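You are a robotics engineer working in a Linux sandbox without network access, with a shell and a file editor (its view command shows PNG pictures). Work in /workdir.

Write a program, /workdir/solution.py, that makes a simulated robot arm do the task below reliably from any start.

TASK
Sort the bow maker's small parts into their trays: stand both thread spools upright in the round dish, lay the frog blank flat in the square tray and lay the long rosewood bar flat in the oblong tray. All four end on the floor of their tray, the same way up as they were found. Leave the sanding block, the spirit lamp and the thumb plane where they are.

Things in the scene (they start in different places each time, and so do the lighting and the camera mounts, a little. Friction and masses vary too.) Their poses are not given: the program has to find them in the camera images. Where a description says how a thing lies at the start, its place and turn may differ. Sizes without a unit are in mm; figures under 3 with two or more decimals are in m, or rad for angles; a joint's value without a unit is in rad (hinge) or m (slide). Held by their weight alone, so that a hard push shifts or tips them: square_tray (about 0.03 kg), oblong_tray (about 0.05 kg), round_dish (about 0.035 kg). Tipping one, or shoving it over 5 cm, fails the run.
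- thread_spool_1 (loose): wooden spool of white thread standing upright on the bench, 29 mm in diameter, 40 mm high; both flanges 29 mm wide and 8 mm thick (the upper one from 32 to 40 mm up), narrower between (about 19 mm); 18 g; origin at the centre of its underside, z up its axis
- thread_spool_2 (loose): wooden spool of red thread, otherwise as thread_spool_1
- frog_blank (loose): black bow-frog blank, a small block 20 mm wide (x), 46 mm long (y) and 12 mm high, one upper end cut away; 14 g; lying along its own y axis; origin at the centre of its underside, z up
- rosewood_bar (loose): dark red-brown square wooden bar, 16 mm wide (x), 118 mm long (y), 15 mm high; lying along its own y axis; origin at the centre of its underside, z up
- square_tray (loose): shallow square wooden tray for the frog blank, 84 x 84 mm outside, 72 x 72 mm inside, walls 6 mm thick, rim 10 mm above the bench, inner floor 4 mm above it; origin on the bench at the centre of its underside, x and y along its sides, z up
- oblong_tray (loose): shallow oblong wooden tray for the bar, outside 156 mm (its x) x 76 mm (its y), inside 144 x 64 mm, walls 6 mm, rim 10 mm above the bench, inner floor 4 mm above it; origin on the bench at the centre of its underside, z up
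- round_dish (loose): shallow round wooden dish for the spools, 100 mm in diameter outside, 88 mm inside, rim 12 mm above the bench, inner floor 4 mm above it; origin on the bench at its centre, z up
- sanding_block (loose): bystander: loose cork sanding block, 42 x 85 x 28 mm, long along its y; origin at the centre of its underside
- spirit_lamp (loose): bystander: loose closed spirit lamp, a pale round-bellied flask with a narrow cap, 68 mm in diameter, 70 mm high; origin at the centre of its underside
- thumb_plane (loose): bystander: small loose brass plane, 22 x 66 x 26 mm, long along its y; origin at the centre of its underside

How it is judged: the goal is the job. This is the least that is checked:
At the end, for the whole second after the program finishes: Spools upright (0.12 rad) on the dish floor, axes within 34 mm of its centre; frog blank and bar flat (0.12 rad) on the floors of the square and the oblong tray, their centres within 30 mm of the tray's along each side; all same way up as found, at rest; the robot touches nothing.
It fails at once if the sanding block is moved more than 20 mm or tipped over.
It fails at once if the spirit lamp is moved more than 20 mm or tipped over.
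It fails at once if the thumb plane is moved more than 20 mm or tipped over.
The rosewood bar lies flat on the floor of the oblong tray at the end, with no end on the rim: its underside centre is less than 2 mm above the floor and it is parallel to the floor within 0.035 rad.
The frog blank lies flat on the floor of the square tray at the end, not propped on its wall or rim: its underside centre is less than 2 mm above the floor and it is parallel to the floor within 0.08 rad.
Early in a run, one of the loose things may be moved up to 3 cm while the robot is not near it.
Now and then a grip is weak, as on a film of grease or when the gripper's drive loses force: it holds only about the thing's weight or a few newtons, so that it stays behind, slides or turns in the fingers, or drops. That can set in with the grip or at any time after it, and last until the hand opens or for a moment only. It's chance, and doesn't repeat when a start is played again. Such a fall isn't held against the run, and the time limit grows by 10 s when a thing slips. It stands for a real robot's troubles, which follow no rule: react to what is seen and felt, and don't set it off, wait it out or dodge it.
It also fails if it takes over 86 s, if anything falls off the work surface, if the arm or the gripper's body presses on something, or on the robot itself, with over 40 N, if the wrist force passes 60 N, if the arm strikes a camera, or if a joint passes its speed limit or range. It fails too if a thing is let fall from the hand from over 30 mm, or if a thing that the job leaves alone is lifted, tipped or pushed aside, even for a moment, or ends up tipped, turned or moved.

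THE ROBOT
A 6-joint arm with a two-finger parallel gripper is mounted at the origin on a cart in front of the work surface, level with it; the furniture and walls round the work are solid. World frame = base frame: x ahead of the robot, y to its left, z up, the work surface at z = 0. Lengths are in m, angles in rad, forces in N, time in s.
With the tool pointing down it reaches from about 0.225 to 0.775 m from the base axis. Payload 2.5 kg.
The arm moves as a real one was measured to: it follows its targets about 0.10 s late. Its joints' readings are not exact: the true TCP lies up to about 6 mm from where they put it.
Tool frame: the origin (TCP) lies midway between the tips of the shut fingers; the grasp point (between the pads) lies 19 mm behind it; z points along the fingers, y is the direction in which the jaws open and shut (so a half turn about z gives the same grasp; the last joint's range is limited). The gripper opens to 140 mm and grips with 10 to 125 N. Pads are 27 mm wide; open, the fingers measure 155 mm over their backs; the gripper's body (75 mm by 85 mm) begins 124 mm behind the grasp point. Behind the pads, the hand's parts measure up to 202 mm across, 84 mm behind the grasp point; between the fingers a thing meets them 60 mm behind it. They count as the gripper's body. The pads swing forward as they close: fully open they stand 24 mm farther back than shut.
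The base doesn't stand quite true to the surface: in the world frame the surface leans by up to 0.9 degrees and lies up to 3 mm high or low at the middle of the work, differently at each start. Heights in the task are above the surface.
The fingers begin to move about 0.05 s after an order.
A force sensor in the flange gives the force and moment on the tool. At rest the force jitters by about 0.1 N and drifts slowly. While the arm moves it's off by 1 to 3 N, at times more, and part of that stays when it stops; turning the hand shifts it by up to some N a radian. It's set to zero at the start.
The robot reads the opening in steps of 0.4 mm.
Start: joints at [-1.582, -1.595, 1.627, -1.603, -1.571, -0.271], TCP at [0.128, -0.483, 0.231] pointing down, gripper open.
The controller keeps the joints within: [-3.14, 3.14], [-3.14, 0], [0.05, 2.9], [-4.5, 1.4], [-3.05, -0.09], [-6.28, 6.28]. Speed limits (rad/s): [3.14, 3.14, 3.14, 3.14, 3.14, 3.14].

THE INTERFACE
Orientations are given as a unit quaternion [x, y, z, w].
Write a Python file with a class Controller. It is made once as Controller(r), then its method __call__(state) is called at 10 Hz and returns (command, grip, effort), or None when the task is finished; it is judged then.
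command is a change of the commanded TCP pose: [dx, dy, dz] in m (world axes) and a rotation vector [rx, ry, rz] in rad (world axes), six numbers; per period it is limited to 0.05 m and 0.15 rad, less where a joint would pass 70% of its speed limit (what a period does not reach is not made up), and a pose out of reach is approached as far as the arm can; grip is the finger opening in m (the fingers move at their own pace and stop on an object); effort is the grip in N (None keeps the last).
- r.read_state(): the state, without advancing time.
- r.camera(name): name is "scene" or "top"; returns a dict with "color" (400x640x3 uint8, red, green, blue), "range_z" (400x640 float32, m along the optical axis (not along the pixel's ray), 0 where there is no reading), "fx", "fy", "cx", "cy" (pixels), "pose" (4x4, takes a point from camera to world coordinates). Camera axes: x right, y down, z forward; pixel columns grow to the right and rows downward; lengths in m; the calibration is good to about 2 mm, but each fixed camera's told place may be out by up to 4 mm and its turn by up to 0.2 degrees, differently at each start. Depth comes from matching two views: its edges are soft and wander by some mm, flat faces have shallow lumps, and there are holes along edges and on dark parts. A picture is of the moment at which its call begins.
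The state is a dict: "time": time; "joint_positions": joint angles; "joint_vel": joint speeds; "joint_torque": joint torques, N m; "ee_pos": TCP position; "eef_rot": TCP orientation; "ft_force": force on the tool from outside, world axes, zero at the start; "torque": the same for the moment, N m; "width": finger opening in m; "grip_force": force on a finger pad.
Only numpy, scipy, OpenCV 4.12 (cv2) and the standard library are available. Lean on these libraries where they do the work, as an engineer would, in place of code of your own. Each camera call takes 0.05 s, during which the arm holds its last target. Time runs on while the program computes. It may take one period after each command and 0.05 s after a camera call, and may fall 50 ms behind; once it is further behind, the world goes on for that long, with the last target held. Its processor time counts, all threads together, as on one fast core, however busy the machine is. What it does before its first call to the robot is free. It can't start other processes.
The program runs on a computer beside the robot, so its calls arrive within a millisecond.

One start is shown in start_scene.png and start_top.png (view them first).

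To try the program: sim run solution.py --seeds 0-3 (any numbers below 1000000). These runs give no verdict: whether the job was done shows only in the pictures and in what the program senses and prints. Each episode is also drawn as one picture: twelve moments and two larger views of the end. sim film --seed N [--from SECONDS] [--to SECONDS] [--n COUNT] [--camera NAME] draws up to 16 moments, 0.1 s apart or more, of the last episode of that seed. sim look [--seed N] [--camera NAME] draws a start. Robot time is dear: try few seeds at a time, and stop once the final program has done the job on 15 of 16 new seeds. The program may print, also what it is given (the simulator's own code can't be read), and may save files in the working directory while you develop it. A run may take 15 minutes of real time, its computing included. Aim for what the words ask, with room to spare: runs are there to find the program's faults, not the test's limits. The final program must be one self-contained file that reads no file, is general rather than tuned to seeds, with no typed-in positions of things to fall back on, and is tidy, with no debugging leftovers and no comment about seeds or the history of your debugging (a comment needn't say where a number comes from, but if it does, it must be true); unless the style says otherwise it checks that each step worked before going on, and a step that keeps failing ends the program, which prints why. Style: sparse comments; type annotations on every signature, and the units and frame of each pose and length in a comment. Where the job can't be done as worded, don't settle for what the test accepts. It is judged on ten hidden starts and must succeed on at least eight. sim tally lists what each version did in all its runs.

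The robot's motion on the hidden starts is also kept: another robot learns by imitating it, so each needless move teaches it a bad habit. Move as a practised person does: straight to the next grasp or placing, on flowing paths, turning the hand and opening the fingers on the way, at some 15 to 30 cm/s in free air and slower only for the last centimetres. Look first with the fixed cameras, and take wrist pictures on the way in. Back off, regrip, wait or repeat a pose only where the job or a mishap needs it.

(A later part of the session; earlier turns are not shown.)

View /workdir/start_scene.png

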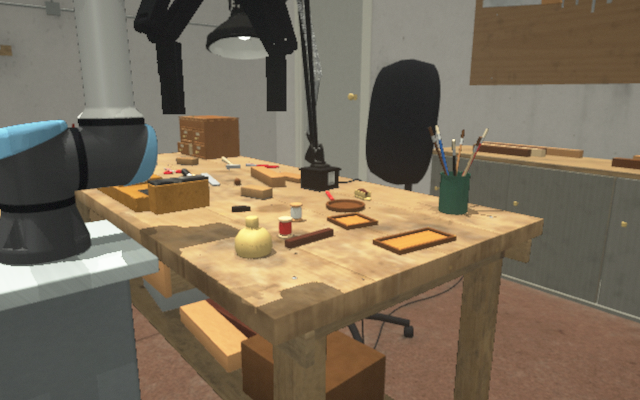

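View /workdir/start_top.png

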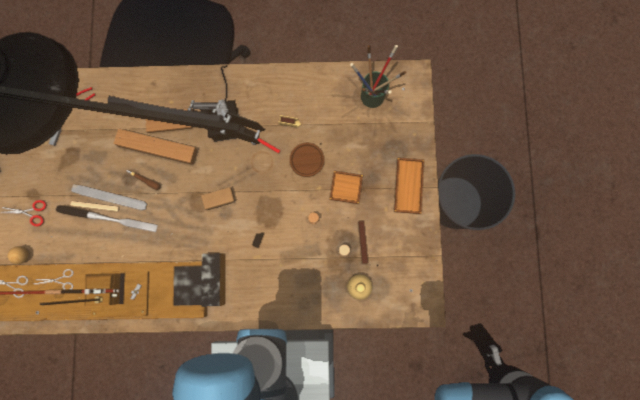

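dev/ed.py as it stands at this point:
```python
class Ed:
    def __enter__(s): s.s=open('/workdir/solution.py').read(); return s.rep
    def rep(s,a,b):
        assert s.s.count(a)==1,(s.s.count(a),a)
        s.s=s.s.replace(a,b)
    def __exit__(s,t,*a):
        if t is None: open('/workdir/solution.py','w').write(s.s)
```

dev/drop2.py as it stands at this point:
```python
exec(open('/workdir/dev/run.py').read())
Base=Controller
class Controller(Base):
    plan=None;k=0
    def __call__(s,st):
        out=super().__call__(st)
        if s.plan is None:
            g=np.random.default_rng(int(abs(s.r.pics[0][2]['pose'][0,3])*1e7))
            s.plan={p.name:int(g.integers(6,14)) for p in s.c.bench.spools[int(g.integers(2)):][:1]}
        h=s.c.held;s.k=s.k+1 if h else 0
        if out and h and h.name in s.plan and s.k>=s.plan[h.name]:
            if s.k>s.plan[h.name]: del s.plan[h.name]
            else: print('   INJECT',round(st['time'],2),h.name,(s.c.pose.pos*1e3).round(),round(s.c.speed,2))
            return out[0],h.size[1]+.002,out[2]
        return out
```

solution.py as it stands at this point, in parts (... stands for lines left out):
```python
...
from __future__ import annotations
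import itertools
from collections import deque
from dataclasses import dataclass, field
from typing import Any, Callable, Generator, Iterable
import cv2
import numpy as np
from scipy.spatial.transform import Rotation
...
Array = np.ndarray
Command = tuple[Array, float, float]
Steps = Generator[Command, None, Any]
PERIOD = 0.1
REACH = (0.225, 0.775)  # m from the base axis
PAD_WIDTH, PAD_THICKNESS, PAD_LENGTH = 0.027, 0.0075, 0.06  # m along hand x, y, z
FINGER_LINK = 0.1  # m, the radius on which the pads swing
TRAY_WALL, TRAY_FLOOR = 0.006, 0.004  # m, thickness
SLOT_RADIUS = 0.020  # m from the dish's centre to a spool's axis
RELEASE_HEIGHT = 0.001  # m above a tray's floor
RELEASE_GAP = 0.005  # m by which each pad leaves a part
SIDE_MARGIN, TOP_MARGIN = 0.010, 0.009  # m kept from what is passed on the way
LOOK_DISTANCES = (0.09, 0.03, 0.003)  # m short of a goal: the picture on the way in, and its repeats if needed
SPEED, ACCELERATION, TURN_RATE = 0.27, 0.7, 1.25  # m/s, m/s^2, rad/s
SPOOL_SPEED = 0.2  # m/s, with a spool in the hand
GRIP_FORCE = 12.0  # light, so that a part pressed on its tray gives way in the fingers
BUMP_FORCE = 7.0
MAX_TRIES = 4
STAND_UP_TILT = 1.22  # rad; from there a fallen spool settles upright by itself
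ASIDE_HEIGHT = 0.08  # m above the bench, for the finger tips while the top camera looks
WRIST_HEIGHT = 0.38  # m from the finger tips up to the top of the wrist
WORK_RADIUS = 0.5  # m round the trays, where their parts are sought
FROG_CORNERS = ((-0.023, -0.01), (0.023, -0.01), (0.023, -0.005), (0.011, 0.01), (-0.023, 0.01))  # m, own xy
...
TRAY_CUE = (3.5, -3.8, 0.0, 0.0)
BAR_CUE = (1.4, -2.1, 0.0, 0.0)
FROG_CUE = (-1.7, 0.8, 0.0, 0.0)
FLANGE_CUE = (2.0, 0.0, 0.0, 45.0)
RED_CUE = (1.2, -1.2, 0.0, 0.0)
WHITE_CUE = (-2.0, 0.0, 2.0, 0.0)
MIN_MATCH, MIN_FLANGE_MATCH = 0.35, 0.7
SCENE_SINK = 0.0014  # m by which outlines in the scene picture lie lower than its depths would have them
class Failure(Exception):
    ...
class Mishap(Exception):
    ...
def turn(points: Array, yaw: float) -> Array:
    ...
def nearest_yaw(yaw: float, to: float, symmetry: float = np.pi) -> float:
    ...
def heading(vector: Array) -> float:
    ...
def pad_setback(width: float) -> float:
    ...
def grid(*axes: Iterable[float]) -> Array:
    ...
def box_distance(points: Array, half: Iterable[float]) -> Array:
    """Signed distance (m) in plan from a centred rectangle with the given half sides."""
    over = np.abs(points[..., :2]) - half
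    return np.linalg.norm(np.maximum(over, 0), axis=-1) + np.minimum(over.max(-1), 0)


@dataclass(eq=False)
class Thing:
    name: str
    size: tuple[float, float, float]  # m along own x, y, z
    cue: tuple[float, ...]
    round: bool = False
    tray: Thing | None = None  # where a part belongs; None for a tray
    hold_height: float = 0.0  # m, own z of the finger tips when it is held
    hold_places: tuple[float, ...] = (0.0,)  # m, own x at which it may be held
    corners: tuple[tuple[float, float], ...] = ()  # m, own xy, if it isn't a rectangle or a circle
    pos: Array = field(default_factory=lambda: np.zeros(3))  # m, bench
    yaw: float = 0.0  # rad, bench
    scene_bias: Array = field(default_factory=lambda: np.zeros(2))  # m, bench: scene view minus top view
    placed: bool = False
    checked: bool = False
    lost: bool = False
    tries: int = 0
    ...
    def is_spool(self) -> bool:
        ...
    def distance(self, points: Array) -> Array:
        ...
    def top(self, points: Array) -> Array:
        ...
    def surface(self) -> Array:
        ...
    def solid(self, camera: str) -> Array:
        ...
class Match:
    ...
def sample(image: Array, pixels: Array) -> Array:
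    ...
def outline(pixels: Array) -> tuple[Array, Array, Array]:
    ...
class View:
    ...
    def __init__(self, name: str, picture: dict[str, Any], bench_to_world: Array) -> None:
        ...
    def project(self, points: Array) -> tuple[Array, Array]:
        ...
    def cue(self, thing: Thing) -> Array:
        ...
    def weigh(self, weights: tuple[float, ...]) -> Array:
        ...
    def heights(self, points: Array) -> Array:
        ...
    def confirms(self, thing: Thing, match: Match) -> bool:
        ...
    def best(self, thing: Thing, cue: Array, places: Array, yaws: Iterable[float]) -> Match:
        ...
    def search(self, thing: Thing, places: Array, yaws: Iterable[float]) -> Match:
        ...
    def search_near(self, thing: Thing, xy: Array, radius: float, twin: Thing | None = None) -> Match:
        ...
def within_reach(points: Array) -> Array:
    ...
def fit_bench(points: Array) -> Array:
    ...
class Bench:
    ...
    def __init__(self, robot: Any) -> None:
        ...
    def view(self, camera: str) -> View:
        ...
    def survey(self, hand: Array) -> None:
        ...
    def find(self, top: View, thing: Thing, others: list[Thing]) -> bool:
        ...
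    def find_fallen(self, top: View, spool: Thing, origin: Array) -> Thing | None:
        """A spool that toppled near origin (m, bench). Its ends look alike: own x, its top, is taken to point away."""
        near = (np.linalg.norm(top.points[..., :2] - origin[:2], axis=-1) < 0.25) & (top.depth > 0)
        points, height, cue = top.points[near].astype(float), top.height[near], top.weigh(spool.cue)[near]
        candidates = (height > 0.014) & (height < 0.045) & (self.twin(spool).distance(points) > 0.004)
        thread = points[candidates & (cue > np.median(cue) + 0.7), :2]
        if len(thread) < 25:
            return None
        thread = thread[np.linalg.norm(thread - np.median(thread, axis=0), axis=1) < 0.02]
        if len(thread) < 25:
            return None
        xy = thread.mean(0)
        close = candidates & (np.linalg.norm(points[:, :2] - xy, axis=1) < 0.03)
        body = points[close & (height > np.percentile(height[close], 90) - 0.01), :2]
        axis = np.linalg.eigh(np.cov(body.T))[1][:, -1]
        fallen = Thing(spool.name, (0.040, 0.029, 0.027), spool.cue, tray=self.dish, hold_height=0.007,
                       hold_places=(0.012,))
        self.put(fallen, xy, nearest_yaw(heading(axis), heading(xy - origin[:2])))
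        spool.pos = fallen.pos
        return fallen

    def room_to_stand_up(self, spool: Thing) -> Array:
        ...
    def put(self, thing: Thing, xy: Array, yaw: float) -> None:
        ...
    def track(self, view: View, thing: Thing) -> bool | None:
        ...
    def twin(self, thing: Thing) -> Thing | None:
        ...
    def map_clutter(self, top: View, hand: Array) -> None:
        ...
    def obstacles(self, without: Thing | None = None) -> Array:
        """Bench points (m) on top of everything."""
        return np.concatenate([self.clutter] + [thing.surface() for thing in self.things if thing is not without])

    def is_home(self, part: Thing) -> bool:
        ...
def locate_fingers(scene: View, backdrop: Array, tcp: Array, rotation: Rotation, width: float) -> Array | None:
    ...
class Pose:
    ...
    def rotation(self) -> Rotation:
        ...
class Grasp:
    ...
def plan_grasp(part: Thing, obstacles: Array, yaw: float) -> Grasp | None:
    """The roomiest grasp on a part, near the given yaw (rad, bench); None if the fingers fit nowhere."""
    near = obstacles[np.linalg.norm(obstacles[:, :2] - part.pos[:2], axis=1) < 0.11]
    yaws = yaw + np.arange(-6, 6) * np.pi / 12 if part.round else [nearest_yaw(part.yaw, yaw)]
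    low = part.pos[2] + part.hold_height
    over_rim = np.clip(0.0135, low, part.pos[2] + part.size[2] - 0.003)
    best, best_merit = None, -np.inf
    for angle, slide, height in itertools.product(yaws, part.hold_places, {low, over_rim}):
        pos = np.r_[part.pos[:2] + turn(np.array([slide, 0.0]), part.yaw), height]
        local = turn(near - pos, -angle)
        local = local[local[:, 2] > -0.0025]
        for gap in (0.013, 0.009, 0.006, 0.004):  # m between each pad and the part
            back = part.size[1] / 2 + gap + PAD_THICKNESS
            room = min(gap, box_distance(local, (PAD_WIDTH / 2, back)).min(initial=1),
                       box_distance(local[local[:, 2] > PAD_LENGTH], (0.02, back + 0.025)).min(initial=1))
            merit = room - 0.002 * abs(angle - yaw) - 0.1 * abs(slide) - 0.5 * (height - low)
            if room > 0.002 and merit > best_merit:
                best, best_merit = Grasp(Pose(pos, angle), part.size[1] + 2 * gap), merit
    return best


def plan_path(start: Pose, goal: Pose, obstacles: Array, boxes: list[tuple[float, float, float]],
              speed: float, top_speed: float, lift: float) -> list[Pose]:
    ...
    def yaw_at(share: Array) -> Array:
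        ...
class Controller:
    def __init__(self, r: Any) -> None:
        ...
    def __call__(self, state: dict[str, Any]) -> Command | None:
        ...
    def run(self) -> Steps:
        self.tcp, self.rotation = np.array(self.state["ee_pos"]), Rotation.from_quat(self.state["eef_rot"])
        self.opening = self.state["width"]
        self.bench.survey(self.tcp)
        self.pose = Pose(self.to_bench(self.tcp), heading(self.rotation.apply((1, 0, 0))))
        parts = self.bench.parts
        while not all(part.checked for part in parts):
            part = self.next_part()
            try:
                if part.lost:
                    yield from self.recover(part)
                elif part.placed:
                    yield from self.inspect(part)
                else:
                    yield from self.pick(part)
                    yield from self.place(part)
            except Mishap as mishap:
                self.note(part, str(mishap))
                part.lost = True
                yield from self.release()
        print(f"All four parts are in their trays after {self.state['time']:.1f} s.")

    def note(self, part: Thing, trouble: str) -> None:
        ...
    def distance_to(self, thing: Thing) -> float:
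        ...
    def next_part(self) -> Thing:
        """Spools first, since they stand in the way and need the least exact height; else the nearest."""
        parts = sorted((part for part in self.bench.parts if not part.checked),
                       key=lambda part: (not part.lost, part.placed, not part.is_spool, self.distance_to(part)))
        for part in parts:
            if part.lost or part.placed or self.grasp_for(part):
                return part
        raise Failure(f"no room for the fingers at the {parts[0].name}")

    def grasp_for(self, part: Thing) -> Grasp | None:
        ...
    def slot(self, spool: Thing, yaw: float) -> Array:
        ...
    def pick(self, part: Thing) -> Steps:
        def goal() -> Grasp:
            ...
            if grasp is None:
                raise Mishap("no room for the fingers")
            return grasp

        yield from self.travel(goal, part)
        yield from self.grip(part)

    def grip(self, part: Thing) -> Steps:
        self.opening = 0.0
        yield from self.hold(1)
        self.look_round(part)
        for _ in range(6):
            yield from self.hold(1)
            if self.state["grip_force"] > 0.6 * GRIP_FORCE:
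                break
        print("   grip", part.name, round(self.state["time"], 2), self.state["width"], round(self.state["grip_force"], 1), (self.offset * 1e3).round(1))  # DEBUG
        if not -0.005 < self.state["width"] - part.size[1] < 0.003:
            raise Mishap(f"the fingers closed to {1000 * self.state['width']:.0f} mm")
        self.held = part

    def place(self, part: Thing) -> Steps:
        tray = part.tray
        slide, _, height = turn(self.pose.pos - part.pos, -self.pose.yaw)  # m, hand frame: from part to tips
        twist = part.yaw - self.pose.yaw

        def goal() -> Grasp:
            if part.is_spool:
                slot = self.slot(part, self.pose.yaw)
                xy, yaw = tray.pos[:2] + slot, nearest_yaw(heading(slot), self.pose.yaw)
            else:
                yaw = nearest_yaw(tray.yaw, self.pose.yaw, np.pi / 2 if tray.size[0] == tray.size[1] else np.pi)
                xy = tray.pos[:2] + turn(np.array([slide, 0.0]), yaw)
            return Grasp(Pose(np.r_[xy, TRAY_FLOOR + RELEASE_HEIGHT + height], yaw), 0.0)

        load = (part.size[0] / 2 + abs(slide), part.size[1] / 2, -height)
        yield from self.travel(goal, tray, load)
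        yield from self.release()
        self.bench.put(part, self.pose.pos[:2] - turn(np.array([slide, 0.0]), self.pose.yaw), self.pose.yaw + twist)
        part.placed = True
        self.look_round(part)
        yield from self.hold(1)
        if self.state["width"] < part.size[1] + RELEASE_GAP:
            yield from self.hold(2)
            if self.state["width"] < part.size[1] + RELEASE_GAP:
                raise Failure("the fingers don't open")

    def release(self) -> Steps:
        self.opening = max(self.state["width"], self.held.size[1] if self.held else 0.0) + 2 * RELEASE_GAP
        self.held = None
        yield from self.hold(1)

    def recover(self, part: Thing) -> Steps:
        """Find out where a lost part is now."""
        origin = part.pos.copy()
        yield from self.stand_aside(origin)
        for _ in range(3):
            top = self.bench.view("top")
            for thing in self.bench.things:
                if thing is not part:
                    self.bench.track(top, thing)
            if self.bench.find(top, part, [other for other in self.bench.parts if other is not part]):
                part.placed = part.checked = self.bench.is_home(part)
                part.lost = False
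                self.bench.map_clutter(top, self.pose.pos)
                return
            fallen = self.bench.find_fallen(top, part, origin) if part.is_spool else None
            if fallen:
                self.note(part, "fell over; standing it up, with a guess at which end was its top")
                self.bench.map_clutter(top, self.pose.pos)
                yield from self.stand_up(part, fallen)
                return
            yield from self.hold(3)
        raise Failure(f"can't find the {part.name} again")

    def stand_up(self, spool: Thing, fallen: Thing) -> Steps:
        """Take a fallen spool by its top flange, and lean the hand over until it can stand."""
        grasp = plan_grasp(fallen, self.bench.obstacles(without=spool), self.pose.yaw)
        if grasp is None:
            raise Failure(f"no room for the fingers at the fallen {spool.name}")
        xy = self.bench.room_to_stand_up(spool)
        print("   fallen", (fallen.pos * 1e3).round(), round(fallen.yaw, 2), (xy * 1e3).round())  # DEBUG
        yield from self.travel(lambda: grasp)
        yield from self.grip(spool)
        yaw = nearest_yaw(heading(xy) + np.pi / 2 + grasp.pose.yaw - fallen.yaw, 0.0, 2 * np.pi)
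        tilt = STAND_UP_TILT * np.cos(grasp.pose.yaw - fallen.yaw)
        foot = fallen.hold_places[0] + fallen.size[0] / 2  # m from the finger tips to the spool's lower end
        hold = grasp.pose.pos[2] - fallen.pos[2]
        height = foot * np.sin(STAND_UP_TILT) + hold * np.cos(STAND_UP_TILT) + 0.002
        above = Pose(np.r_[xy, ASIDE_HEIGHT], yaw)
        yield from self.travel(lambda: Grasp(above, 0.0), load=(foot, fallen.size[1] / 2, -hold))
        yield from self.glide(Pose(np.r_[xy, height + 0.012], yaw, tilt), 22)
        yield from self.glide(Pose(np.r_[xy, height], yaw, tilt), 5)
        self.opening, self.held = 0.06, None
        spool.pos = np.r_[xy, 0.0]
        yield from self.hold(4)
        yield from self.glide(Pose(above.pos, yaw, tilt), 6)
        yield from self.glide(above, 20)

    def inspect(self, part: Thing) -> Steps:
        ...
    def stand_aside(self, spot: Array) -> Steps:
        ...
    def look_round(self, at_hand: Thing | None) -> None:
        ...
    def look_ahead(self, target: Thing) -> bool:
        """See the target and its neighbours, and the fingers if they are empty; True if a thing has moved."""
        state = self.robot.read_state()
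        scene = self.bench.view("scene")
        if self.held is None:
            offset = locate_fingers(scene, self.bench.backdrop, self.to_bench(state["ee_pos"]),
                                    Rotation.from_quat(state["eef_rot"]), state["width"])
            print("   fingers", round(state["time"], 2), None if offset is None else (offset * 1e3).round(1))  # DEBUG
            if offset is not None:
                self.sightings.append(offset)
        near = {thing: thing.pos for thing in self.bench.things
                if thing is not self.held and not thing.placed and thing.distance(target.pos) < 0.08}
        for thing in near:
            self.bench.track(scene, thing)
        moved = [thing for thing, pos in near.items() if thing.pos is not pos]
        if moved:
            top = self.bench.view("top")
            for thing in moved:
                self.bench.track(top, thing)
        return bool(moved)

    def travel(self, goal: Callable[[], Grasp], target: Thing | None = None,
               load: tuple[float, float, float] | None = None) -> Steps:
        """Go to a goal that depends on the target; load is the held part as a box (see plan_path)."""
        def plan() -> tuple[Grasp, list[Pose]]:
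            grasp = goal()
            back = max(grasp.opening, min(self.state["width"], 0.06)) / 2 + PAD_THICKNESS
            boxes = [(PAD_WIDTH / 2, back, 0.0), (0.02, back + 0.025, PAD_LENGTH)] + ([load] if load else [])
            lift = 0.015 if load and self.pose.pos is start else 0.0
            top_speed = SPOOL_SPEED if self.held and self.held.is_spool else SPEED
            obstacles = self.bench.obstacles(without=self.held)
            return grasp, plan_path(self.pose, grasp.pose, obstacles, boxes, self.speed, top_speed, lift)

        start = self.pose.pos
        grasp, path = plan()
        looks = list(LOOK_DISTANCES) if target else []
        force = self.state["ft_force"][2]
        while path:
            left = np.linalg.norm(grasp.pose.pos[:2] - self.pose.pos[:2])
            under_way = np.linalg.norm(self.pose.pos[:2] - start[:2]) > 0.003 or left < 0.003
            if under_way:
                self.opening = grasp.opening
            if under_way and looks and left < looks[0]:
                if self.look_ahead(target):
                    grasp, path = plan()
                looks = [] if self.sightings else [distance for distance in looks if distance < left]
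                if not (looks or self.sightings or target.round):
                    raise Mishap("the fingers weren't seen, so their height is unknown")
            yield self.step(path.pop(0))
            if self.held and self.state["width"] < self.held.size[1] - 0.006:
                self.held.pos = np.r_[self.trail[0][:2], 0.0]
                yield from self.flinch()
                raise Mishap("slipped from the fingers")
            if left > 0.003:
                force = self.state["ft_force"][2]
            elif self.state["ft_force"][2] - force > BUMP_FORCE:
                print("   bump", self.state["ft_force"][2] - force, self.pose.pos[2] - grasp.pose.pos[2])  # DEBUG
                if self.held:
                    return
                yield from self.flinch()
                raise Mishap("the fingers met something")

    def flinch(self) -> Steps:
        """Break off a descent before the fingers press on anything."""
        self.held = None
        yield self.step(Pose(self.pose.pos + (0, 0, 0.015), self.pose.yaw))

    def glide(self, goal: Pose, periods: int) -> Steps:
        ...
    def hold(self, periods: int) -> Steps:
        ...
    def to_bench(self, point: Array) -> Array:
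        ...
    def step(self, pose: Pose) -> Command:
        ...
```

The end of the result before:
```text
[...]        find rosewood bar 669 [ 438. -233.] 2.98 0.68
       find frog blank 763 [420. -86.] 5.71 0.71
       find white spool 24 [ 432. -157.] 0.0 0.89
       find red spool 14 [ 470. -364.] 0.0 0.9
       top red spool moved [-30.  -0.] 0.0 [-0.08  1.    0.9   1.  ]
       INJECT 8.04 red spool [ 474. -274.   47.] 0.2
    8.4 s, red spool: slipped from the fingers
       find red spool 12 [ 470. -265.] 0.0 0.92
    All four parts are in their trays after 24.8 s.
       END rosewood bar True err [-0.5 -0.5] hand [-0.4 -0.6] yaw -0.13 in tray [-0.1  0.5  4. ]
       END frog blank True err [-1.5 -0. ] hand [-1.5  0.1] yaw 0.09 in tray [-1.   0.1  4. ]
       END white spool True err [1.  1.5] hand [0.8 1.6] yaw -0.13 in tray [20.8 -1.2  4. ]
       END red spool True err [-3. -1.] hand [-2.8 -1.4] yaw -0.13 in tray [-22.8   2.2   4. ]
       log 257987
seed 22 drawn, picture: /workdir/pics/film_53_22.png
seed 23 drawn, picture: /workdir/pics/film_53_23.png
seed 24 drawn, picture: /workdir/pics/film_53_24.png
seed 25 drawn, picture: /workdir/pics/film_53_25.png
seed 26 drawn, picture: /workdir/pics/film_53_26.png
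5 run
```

```bash
cd /workdir; sim film --seed 22 --from 12 --to 19.5 --n 12 ; python3 - <<'E'
import cv2,numpy as np
cv2.imwrite('pics/a.png',np.hstack([cv2.resize(cv2.imread(f'pics/film_53_{n}.png')[740:1000,230:500],None,fx=3,fy=3,interpolation=cv2.INTER_CUBIC) for n in(23,24)]))
E
ls -t pics | head -2
```

View /workdir/pics/a.png

View /workdir/pics/part_1_22.png

```text
picture: /workdir/pics/part_1_22.png
a.png
part_1_22.png
```

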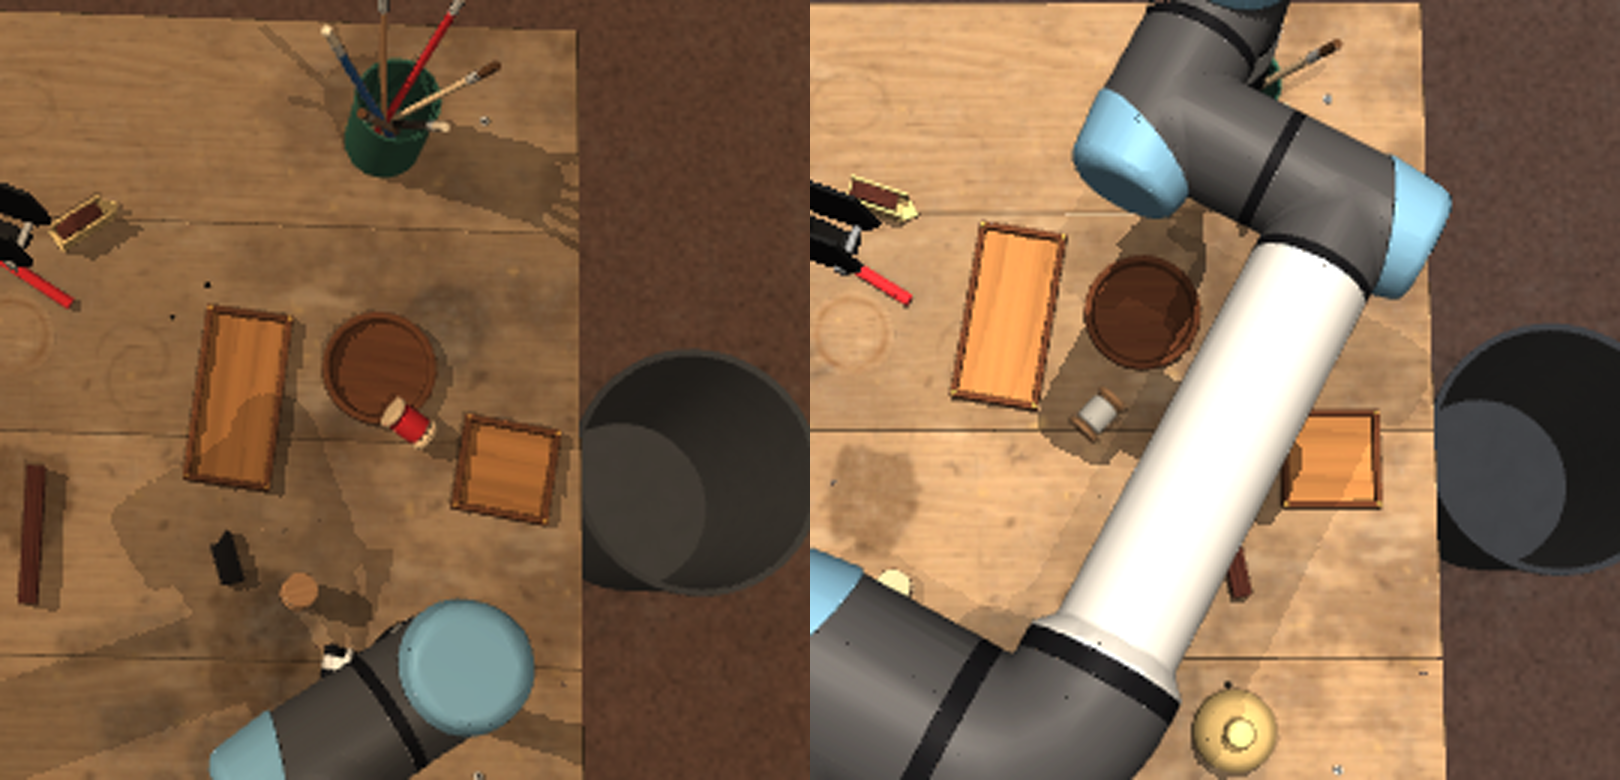

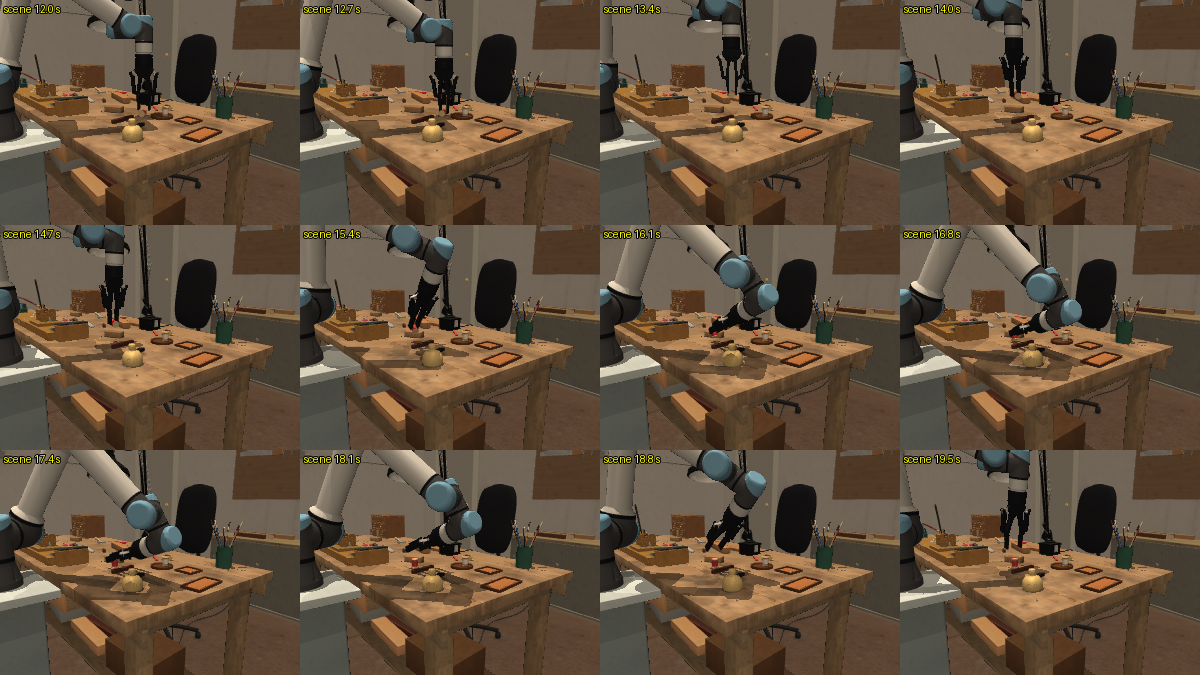

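```bash
cd /workdir/dev; python3 - <<'E'
from ed import Ed
with Ed() as rep:
    a=open('../solution.py').read()
    rep(a[a.index("        near = (np.linalg.norm(top.points[..., :2] - origin"):a.index("        close = candidates")],'''        near = (np.linalg.norm(top.points[..., :2] - origin[:2], axis=-1) < 0.25) & within_reach(top.points)
        near &= (top.depth > 0) & (cv2.dilate(top.height, np.ones((11, 11), np.uint8)) < 0.055)
        points, height, cue = top.points[near].astype(float), top.height[near], top.weigh(spool.cue)[near]
        candidates = (height > 0.014) & (self.twin(spool).distance(points) > 0.004)
        thread = points[candidates & (cue > np.median(cue) + 0.7), :2]
        neighbours = np.linalg.norm(thread - thread[:, None], axis=-1) < 0.02
        if neighbours.sum(1).max(initial=0) < 30:
            return None
        xy = thread[neighbours[neighbours.sum(1).argmax()]].mean(0)
''')
    rep("    over_rim = np.clip(0.0135, low, part.pos[2] + part.size[2] - 0.003)\n","    heights = np.unique(np.clip((0.0, 0.013, 0.015), low, part.pos[2] + part.size[2] - 0.003))  # m: low, or over a rim\n")
    rep("part.hold_places, {low, over_rim})","part.hold_places, heights)")
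E
cd ..;  sim run dev/drop2.py --seeds 23,24,27,28,29 | grep -vE "printed|find .*(tray|dish|bar|frog)|grip .* 1[1-4]\.[0-9] \[|fingers [0-9]| w [0-9]"
```

```text
seed 23: ran (37.13 s, 0.38 s of it while the program computed)
  peaks (forces smoothed over 0.04 s; joint_speed as a share of its limit): {'wrist_N': 19.79, 'joint_speed': 0.48}
       find white spool 29 [ 449. -360.] 0.0 0.94
       find red spool 16 [ 432. -235.] 0.0 0.93
       INJECT 3.81 red spool [ 575. -326.   41.] 0.19
    4.3 s, red spool: slipped from the fingers
       top rosewood bar moved [-14.   -9.5] 0.0 [-0.02  1.    0.65  1.  ]
       find red spool 6 [ 586. -320.] 0.0 0.75
    6.1 s, red spool: fell over; standing it up, with a guess at which end was its top
       fallen [ 585. -325.   12.] 1.09 [ 449. -320.]
       find red spool 12 [ 438. -329.] 0.0 0.94
    All four parts are in their trays after 35.7 s.
       END rosewood bar True err [-2. -0.] hand [-2.  -0.2] yaw -0.12 in tray [2.  0.2 4. ]
       END frog blank True err [-2.  -0.5] hand [-1.9 -0.8] yaw -0.15 in tray [-0.7  1.4  4. ]
       END white spool True err [-2.   4.5] hand [-2.5  4.2] yaw -0.12 in tray [17.9  2.1  4. ]
       END red spool True err [ 0.5 -1. ] hand [ 0.5 -1. ] yaw 0.04 in tray [-20.1  -1.7   4. ]
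       log 181488
seed 24: ran (38.32 s, 0.37 s of it while the program computed)
  peaks (forces smoothed over 0.04 s; joint_speed as a share of its limit): {'wrist_N': 3.13, 'joint_speed': 0.48}
       find white spool 29 [426. -18.] 0.0 0.89
       find red spool 16 [476. -77.] 0.0 0.89
       INJECT 4.75 white spool [ 635. -192.   40.] 0.2
    5.2 s, white spool: slipped from the fingers
       find white spool 4 [677.   0.] 0.0 0.16
    7.0 s, white spool: fell over; standing it up, with a guess at which end was its top
       fallen [ 576. -182.    0.] -4.02 [ 516. -117.]
       find white spool 13 [ 512. -134.] 0.0 0.88
    All four parts are in their trays after 37.0 s.
       END rosewood bar True err [ 1. -1.] hand [-1.2  0.8] yaw -3.32 in tray [-1.2  0.8  4. ]
       END frog blank True err [-0.5 -0.5] hand [0.5 0.5] yaw -3.11 in tray [-0.5 -1.5  4. ]
       END white spool True err [-2.5  0.5] hand [ 2.5 -0.1] yaw -3.31 in tray [16.7 -3.3  4. ]
       END red spool True err [-1.5  1. ] hand [ 1.7 -0.6] yaw -3.36 in tray [-21.8   5.6   4. ]
       log 286362
seed 27: ran (37.34 s, 0.54 s of it while the program computed)
  peaks (forces smoothed over 0.04 s; joint_speed as a share of its limit): {'wrist_N': 18.26, 'joint_speed': 0.44}
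       find white spool 27 [ 461. -377.] 0.0 0.91
       find red spool 16 [ 479. -177.] 0.0 0.91
       scene round dish moved [ 14.5 -14.5] 0.0 [0.08 0.68 0.54 0.63]
       INJECT 4.31 red spool [ 618. -309.   40.] 0.18
    4.7 s, red spool: slipped from the fingers
    6.5 s, red spool: fell over; standing it up, with a guess at which end was its top
       fallen [ 642. -311.    4.] 0.13 [ 501. -337.]
       find red spool 13 [ 493. -355.] 0.0 0.93
       top white spool moved [0.  5.5] -0.53 [0.85 1.   0.97 1.  ]
    All four parts are in their trays after 35.9 s.
       END rosewood bar True err [0. 1.] hand [-0.1  1. ] yaw -0.12 in tray [ 0.6 -0.9  4. ]
       END frog blank True err [-1.  0.] hand [-1.  -0.1] yaw -0.06 in tray [-0.   0.5  4. ]
       END white spool True err [0.  4.5] hand [-0.5  4.5] yaw -0.11 in tray [-20.4   6.8   4. ]
       END red spool True err [ 1. -0.] hand [1.  0.1] yaw -0.12 in tray [19.9 -2.4  4. ]
       log 161899
seed 28: ran (38.29 s, 0.29 s of it while the program computed)
  peaks (forces smoothed over 0.04 s; joint_speed as a share of its limit): {'wrist_N': 7.66, 'joint_speed': 0.5}
       find white spool 28 [ 456. -101.] 0.0 0.92
       find red spool 16 [ 476. -176.] 0.0 0.89
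       INJECT 4.29 white spool [ 541. -297.   47.] 0.2
    4.7 s, white spool: slipped from the fingers
       top red spool moved [-17.  -6.] 0.0 [0.11 1.   0.91 1.  ]
    6.4 s, white spool: fell over; standing it up, with a guess at which end was its top
       fallen [ 571. -306.    4.] -0.28 [ 516. -176.]
       find white spool 17 [ 506. -196.] 0.0 0.91
    All four parts are in their trays after 36.9 s.
       END rosewood bar True err [-2.  -1.5] hand [-2.2 -1.1] yaw 0.18 in tray [-2.8 -1.5  4. ]
       END frog blank True err [-1.5 -0.5] hand [-1.4 -0.8] yaw -0.18 in tray [-0.8  1.9  4. ]
       END white spool True err [-1.5 -0.5] hand [-1.6 -0.2] yaw 0.19 in tray [-22.2  -4.    4. ]
       END red spool True err [-2.5 -0. ] hand [-2.5  0.4] yaw 0.18 in tray [17.2  3.6  4. ]
       log 032382
seed 29: ran (36.8 s, 0.15 s of it while the program computed)
  peaks (forces smoothed over 0.04 s; joint_speed as a share of its limit): {'wrist_N': 6.22, 'joint_speed': 0.44}
       find white spool 29 [ 491. -318.] 0.0 0.92
       find red spool 16 [463. -58.] 0.0 0.85
       scene red spool moved [27.  -4.5] 0.0 [-0.14  1.    0.8   1.  ]
       INJECT 8.35 white spool [ 546. -211.   47.] 0.19
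    8.8 s, white spool: slipped from the fingers
       find white spool 1 [382. 123.] 0.0 0.34
    10.4 s, white spool: fell over; standing it up, with a guess at which end was its top
       fallen [ 571. -235.    0.] -0.63 [ 471. -318.]
       find white spool 14 [ 449. -325.] 0.0 0.92
       top white spool moved [-3.  -7.5] 0.06 [0.49 1.   0.97 1.  ]
    All four parts are in their trays after 35.5 s.
       END rosewood bar True err [-1. -2.] hand [-0.9 -2. ] yaw -0.04 in tray [0.4 2.  4. ]
       END frog blank True err [ 0.5 -2.5] hand [ 0.7 -2.4] yaw -0.09 in tray [-2.4 -1.2  4. ]
       END white spool True err [-2.  -7.5] hand [-1.2 -7.7] yaw -0.1 in tray [-21.4  -5.5   4. ]
       END red spool True err [ 0. -0.] hand [ 0. -0.] yaw -0.04 in tray [20.  -0.9  4. ]
       log 396615
seed 23 drawn, picture: /workdir/pics/film_58_23.png
seed 24 drawn, picture: /workdir/pics/film_58_24.png
seed 27 drawn, picture: /workdir/pics/film_58_27.png
seed 28 drawn, picture: /workdir/pics/film_58_28.png
seed 29 drawn, picture: /workdir/pics/film_58_29.png
5 run
```

```bash
cd /workdir/dev; python3 - <<'E'
from ed import Ed
with Ed() as rep:
    a=open('../solution.py').read()
    rep("    lost: bool = False\n","    lost_at: Array | None = None  # m, bench: where a part was before a mishap\n")
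    rep("                if part.lost:\n","                if part.lost_at is not None:\n")
    rep("                part.lost = True\n","                if part.lost_at is None:\n                    part.lost_at = part.pos.copy()\n")
    rep("(not part.lost, part.placed, not part.is_spool, self.distance_to(part))","(part.lost_at is None, part.placed, not part.is_spool, self.distance_to(part))")
    rep("if part.lost or part.placed","if part.lost_at is not None or part.placed")
    rep("        origin = part.pos.copy()\n        yield from self.stand_aside(origin)\n","        yield from self.stand_aside(part.lost_at)\n")
    rep("                part.lost = False\n","                part.lost_at = None\n")
    rep("find_fallen(top, part, origin) if","find_fallen(top, part, part.lost_at) if")
    rep("        spool.pos = np.r_[xy, 0.0]\n","        spool.pos, spool.lost_at = np.r_[xy, 0.0], np.r_[xy, 0.0]\n")
    rep('''        return np.concatenate([self.clutter] + [''','''        clutter = self.clutter[without.distance(self.clutter) > 0.012] if without else self.clutter
        return np.concatenate([clutter] + [''')
    rep(a[a.index("    def grip("):a.index("    def place(")],'''    def grip(self, part: Thing) -> Steps:
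        for _ in range(2):
            self.opening = 0.0
            yield from self.hold(1)
            self.look_round(part)
            for _ in range(3):
                yield from self.hold(1)
                if self.state["grip_force"] > GRIP_FORCE / 2:
                    break
            print("   grip", part.name, round(self.state["time"], 2), self.state["width"], round(self.state["grip_force"], 1), (self.offset * 1e3).round(1))  # DEBUG
            if not -0.005 < self.state["width"] - part.size[1] < 0.003:
                raise Mishap(f"the fingers closed to {1000 * self.state['width']:.0f} mm")
            if self.state["grip_force"] > GRIP_FORCE / 2:
                self.held = part
                return
            print(f"{self.state['time']:.1f} s, {part.name}: weak grip")
            yield from self.release()
            yield from self.hold(1)
        raise Mishap("the grip stays weak")

''')
    rep(a[a.index("        near = {thing: thing.pos"):a.index("    def travel(")],'''        near = {thing: thing.pos for thing in self.bench.things if thing is not self.held
                and (thing.is_spool or not thing.placed) and thing.distance(target.pos) < 0.08}
        found = {thing: self.bench.track(scene, thing) for thing in near}
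        moved = any(thing.pos is not pos for thing, pos in near.items())
        if moved or not found[target]:
            top = self.bench.view("top")
            again = {thing: self.bench.track(top, thing) for thing in near}
            print("   second look", target.name, found[target], again[target])  # DEBUG
            if not self.held and not (found[target] or again[target]) and False in (found[target], again[target]):
                raise Mishap("not where it was")
        return moved or any(np.linalg.norm(thing.pos - pos) > 0.003 for thing, pos in near.items())

''')
    rep('''        self.held = None
        yield self.step(Pose(self.pose.pos + (0, 0, 0.015)''','''        if self.held:
            self.opening, self.held = self.held.size[1] + 2 * RELEASE_GAP, None
        yield self.step(Pose(self.pose.pos + (0, 0, 0.015)''')
E
rm ../logs/*; cd ..; sim run dev/run.py --seeds 30-37 | grep -vE "printed|find |drawn|grip .* 1[1-4]\.[0-9] \["
```

```text
seed 30: ran (21.49 s, 0.24 s of it while the program computed)
  peaks (forces smoothed over 0.04 s; joint_speed as a share of its limit): {'wrist_N': 3.07, 'joint_speed': 0.23}
       fingers 1.99 [ 1.9 -1.1  4.5]
       top oblong tray moved [-19.5  20.5] 0.0 [-0.02  1.    0.82  1.  ]
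       fingers 6.39 [11.3 -0.4  3.5]
       fingers 10.79 [ 6.7 -2.5  4.4]
       second look rosewood bar None None
       fingers 14.54 [ 6.1 -1.8  3.6]
    All four parts are in their trays after 20.1 s.
       END rosewood bar True err [-1.5  0. ] hand [-1.5 -0.2] yaw -0.15 in tray [1.5 0.2 4. ]
       END frog blank True err [0.  0.5] hand [0.  0.5] yaw 0.03 in tray [0.  0.5 4. ]
       END white spool True err [-2.  1.] hand [-2.1  0.7] yaw -0.15 in tray [17.3 -2.   4. ]
       END red spool True err [-3. -2.] hand [-2.7 -2.4] yaw -0.14 in tray [-23.4   0.8   4. ]
       log 947549
seed 31: ran (22.01 s, 0.26 s of it while the program computed)
  peaks (forces smoothed over 0.04 s; joint_speed as a share of its limit): {'wrist_N': 3.24, 'joint_speed': 0.26}
       fingers 2.06 [-0.8 -4.1  5.9]
       top square tray moved [10.  16.5] 0.02 [-0.03  1.    0.6   1.  ]
       fingers 7.06 [-1.8 -5.6  7.5]
       fingers 11.86 [-2.2 -4.5  8.5]
       fingers 15.86 [-0.7 -3.8  6.9]
    All four parts are in their trays after 20.7 s.
       END rosewood bar True err [0. 2.] hand [-0.3  2. ] yaw -0.13 in tray [ 0.3 -2.   4. ]
       END frog blank True err [-0.5  1.5] hand [-0.5  1.5] yaw -0.02 in tray [-0.5  1.   4. ]
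       END white spool True err [-2.   2.5] hand [-2.1  2.4] yaw -0.04 in tray [-22.2   3.3   4. ]
       END red spool True err [-2.   1.5] hand [-2.2  1.2] yaw -0.13 in tray [17.8 -1.2  4. ]
       log 916133
seed 32: ran (21.02 s, 0.37 s of it while the program computed)
  peaks (forces smoothed over 0.04 s; joint_speed as a share of its limit): {'wrist_N': 2.99, 'joint_speed': 0.4}
       fingers 1.68 [-2.9 -3.8  4.8]
       top white spool moved [ -7.5 -27.5] 0.0 [-0.09  1.    0.86  1.  ]
       fingers 6.98 None
       fingers 11.08 None
       fingers 15.18 [ 2.4 -1.7  3.1]
    All four parts are in their trays after 19.6 s.
       END rosewood bar True err [0.  0.5] hand [0.  0.5] yaw 0.07 in tray [-0.5  0.   4. ]
       END frog blank True err [ 0.5 -1.5] hand [ 0.6 -1.5] yaw -0.07 in tray [-1.5 -0.6  4. ]
       END white spool True err [ 0. -0.] hand [-0. -0.] yaw 0.07 in tray [-19.9  -1.5   4. ]
       END red spool True err [ 2. -0.] hand [ 2.  -0.1] yaw 0.07 in tray [20.9  1.5  4. ]
       log 262334
seed 33: ran (22.2 s, 0.3 s of it while the program computed)
  peaks (forces smoothed over 0.04 s; joint_speed as a share of its limit): {'wrist_N': 3.13, 'joint_speed': 0.3}
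       fingers 2.0 [ 2.3 -5.5  5.2]
       top white spool moved [ 6.  14.5] 0.0 [0.08 1.   0.8  1.  ]
       fingers 6.8 [ 7.6 -4.6  4.2]
       fingers 11.4 [ 6.5 -4.5  3.8]
       fingers 16.0 [ 8.  -1.7  3.5]
       second look square tray None True
    All four parts are in their trays after 20.9 s.
       END rosewood bar True err [1. 2.] hand [1. 2.] yaw 0.01 in tray [1. 2. 4.]
       END frog blank True err [1. 1.] hand [0.9 1.1] yaw -0.1 in tray [ 0.6 -0.9  4. ]
       END white spool True err [-2.5  1.5] hand [-2.7  1.2] yaw -0.13 in tray [-22.3   4.    4. ]
       END red spool True err [0.5 2.5] hand [-0.1  2.5] yaw -0.25 in tray [19.9 -2.4  4. ]
       log 581387
seed 34: ran (21.87 s, 0.33 s of it while the program computed)
  peaks (forces smoothed over 0.04 s; joint_speed as a share of its limit): {'wrist_N': 3.26, 'joint_speed': 0.26}
       fingers 1.75 [-0.1 -2.5  4.6]
       fingers 6.45 [ 2.4 -1.1  4.4]
       second look round dish None None
       fingers 10.4 [ 1.7 -2.4  4.3]
       second look rosewood bar None None
       fingers 15.15 [ 1.9 -1.1  4.2]
    All four parts are in their trays after 20.4 s.
       END rosewood bar True err [-1.5  2. ] hand [-1.2  2.2] yaw 0.15 in tray [-0.8  1.6  4. ]
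       END frog blank True err [-1.5 -0.5] hand [-1.5 -0.4] yaw 0.06 in tray [-1.5 -0.4  4. ]
       END white spool True err [2.  0.5] hand [2.1 0.2] yaw 0.15 in tray [-17.8  -1.9   4. ]
       END red spool True err [2.  1.5] hand [2.2 1.2] yaw 0.15 in tray [21.3  4.5  4. ]
       log 485661
seed 35: ran (21.17 s, 0.12 s of it while the program computed)
  peaks (forces smoothed over 0.04 s; joint_speed as a share of its limit): {'wrist_N': 3.11, 'joint_speed': 0.41}
       fingers 1.62 [ -4.3 -11.1   6.4]
       second look round dish None None
       fingers 6.47 [ -1.6 -12.5   5.4]
       second look white spool None None
       top frog blank moved [-17.   20.5] 0.03 [-0.03  1.    0.7   1.  ]
       top red spool moved [ 2. -4.] 0.0 [0.91 1.   0.98 1.  ]
          7.92 white spool w 25.7 g 9.5 [ 2.1  2.8 -1.3] [ 375. -185.   28.]
          8.03 white spool w 25.7 g 9.5 [ 1.2  2.2 -1. ] [ 379. -184.   36.]
          8.12 white spool w 25.7 g 9.5 [ 0.3  1.5 -0.4] [ 391. -179.   42.]
          8.22 white spool w 25.7 g 9.5 [1.1 2.6 0.2] [ 409. -172.   45.]
          8.32 white spool w 25.7 g 8.5 [ 0.3  2.4 -1.4] [ 427. -166.   47.]
          8.43 white spool w 25.7 g 8.3 [ 1.1  1.5 -0.5] [ 444. -159.   47.]
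          8.53 white spool w 25.7 g 8.3 [ 1.3  2.3 -0.4] [ 462. -152.   47.]
          8.62 white spool w 25.7 g 8.3 [ 1.1  1.5 -1.2] [ 480. -145.   47.]
          8.72 white spool w 25.7 g 8.3 [2.  1.9 0. ] [ 498. -138.   47.]
          8.88 white spool w 25.7 g 8.3 [-0.2  0.8 -0.8] [ 516. -131.   46.]
          8.97 white spool w 25.7 g 8.3 [ 0.2  1.4 -0.2] [ 534. -124.   44.]
          9.07 white spool w 25.7 g 8.3 [1.9 1.5 0.4] [ 549. -119.   41.]
          9.18 white spool w 25.7 g 8.3 [1.4 1.4 0.1] [ 559. -115.   37.]
          9.28 white spool w 25.7 g 8.3 [2.5 1.8 0.2] [ 564. -113.   31.]
          9.38 white spool w 25.7 g 8.3 [0.9 1.9 0.1] [ 567. -112.   26.]
          9.47 white spool w 25.7 g 8.3 [1.7 1.6 0.4] [ 567. -112.   22.]
          9.57 white spool w 25.7 g 8.3 [ 1.7  1.6 -0. ] [ 567. -112.   20.]
       fingers 10.43 None
       fingers 14.43 [ -0.4 -13.    4.7]
    All four parts are in their trays after 19.8 s.
       END rosewood bar True err [-2.5 -2. ] hand [-2.8 -1.6] yaw 0.16 in tray [-2.8 -1.6  4. ]
       END frog blank True err [ 1. -3.] hand [ 0.4 -3.1] yaw 0.18 in tray [ 0.4 -3.6  4. ]
       END white spool True err [3.5 1. ] hand [3.5 1.1] yaw -0.03 in tray [-16.5   1.7   4. ]
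       END red spool True err [ 3. -4.] hand [ 2.3 -4.4] yaw 0.16 in tray [22.2 -0.7  4. ]
       log 396201
seed 36: ran (20.71 s, 0.26 s of it while the program computed)
  peaks (forces smoothed over 0.04 s; joint_speed as a share of its limit): {'wrist_N': 21.84, 'joint_speed': 0.27}
       fingers 1.67 [ 2.  -2.4  7.5]
       top rosewood bar moved [-16.   19.5] 0.0 [-0.18  1.    0.67  1.  ]
       fingers 5.87 [ 4.2 -1.4  7.3]
       top red spool moved [ 2.  -3.5] -0.0 [0.89 1.   0.97 1.  ]
          8.72 white spool w 25.7 g 13.9 [-0.3  3.4 21.2] [ 550. -255.   20.]
       bump 21.33148980295771 0.0
       fingers 9.57 [ 5.  -1.4  7.4]
       top white spool moved [-1.  -8.5] 0.17 [0.51 1.   0.96 1.  ]
       fingers 14.07 [ 5.8 -1.2  7.9]
    All four parts are in their trays after 19.3 s.
       END rosewood bar True err [-1.5 -1.5] hand [-1.7 -1.3] yaw 0.15 in tray [-1.7 -1.3  4. ]
       END frog blank True err [ 0.  -0.5] hand [-0.  -0.5] yaw 0.02 in tray [ 0.  -0.5  4. ]
       END white spool True err [ 0. -8.] hand [ 0.2 -8. ] yaw -0.02 in tray [-20.   -7.5   4. ]
       END red spool True err [ 2.5 -3. ] hand [ 2.  -3.3] yaw 0.15 in tray [21.8 -0.   4. ]
       log 253302
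seed 37: ran (21.78 s, 0.28 s of it while the program computed)
  peaks (forces smoothed over 0.04 s; joint_speed as a share of its limit): {'wrist_N': 17.76, 'joint_speed': 0.39}
       fingers 2.28 [ 1.2 -4.7  1.6]
       top rosewood bar moved [-13.   -9.5] 0.0 [0.09 1.   0.72 1.  ]
       fingers 7.28 [ 3.4 -3.5  1.4]
       fingers 11.48 [ 1.3 -4.5  2.3]
       fingers 15.38 [ 1.6 -3.8  2.7]
       second look oblong tray None True
          18.58 rosewood bar w 15.1 g 16.3 [-5.7 -1.7 19.1] [ 612. -185.   12.]
       bump 19.530981344139445 0.0
    All four parts are in their trays after 20.4 s.
       END rosewood bar True err [ 2.5 -1. ] hand [ 2.6 -0.5] yaw -0.18 in tray [-2.1  0.1  4. ]
       END frog blank True err [ 0.  -0.5] hand [-0.  -0.5] yaw 0.07 in tray [-0.  -0.5  4. ]
       END white spool True err [-1.5 -2.5] hand [-1.  -2.7] yaw -0.19 in tray [-21.1   1.4   4. ]
       END red spool True err [ 1. -1.] hand [ 1.2 -0.8] yaw -0.18 in tray [20.7 -4.6  4. ]
       log 477925
8 run
```

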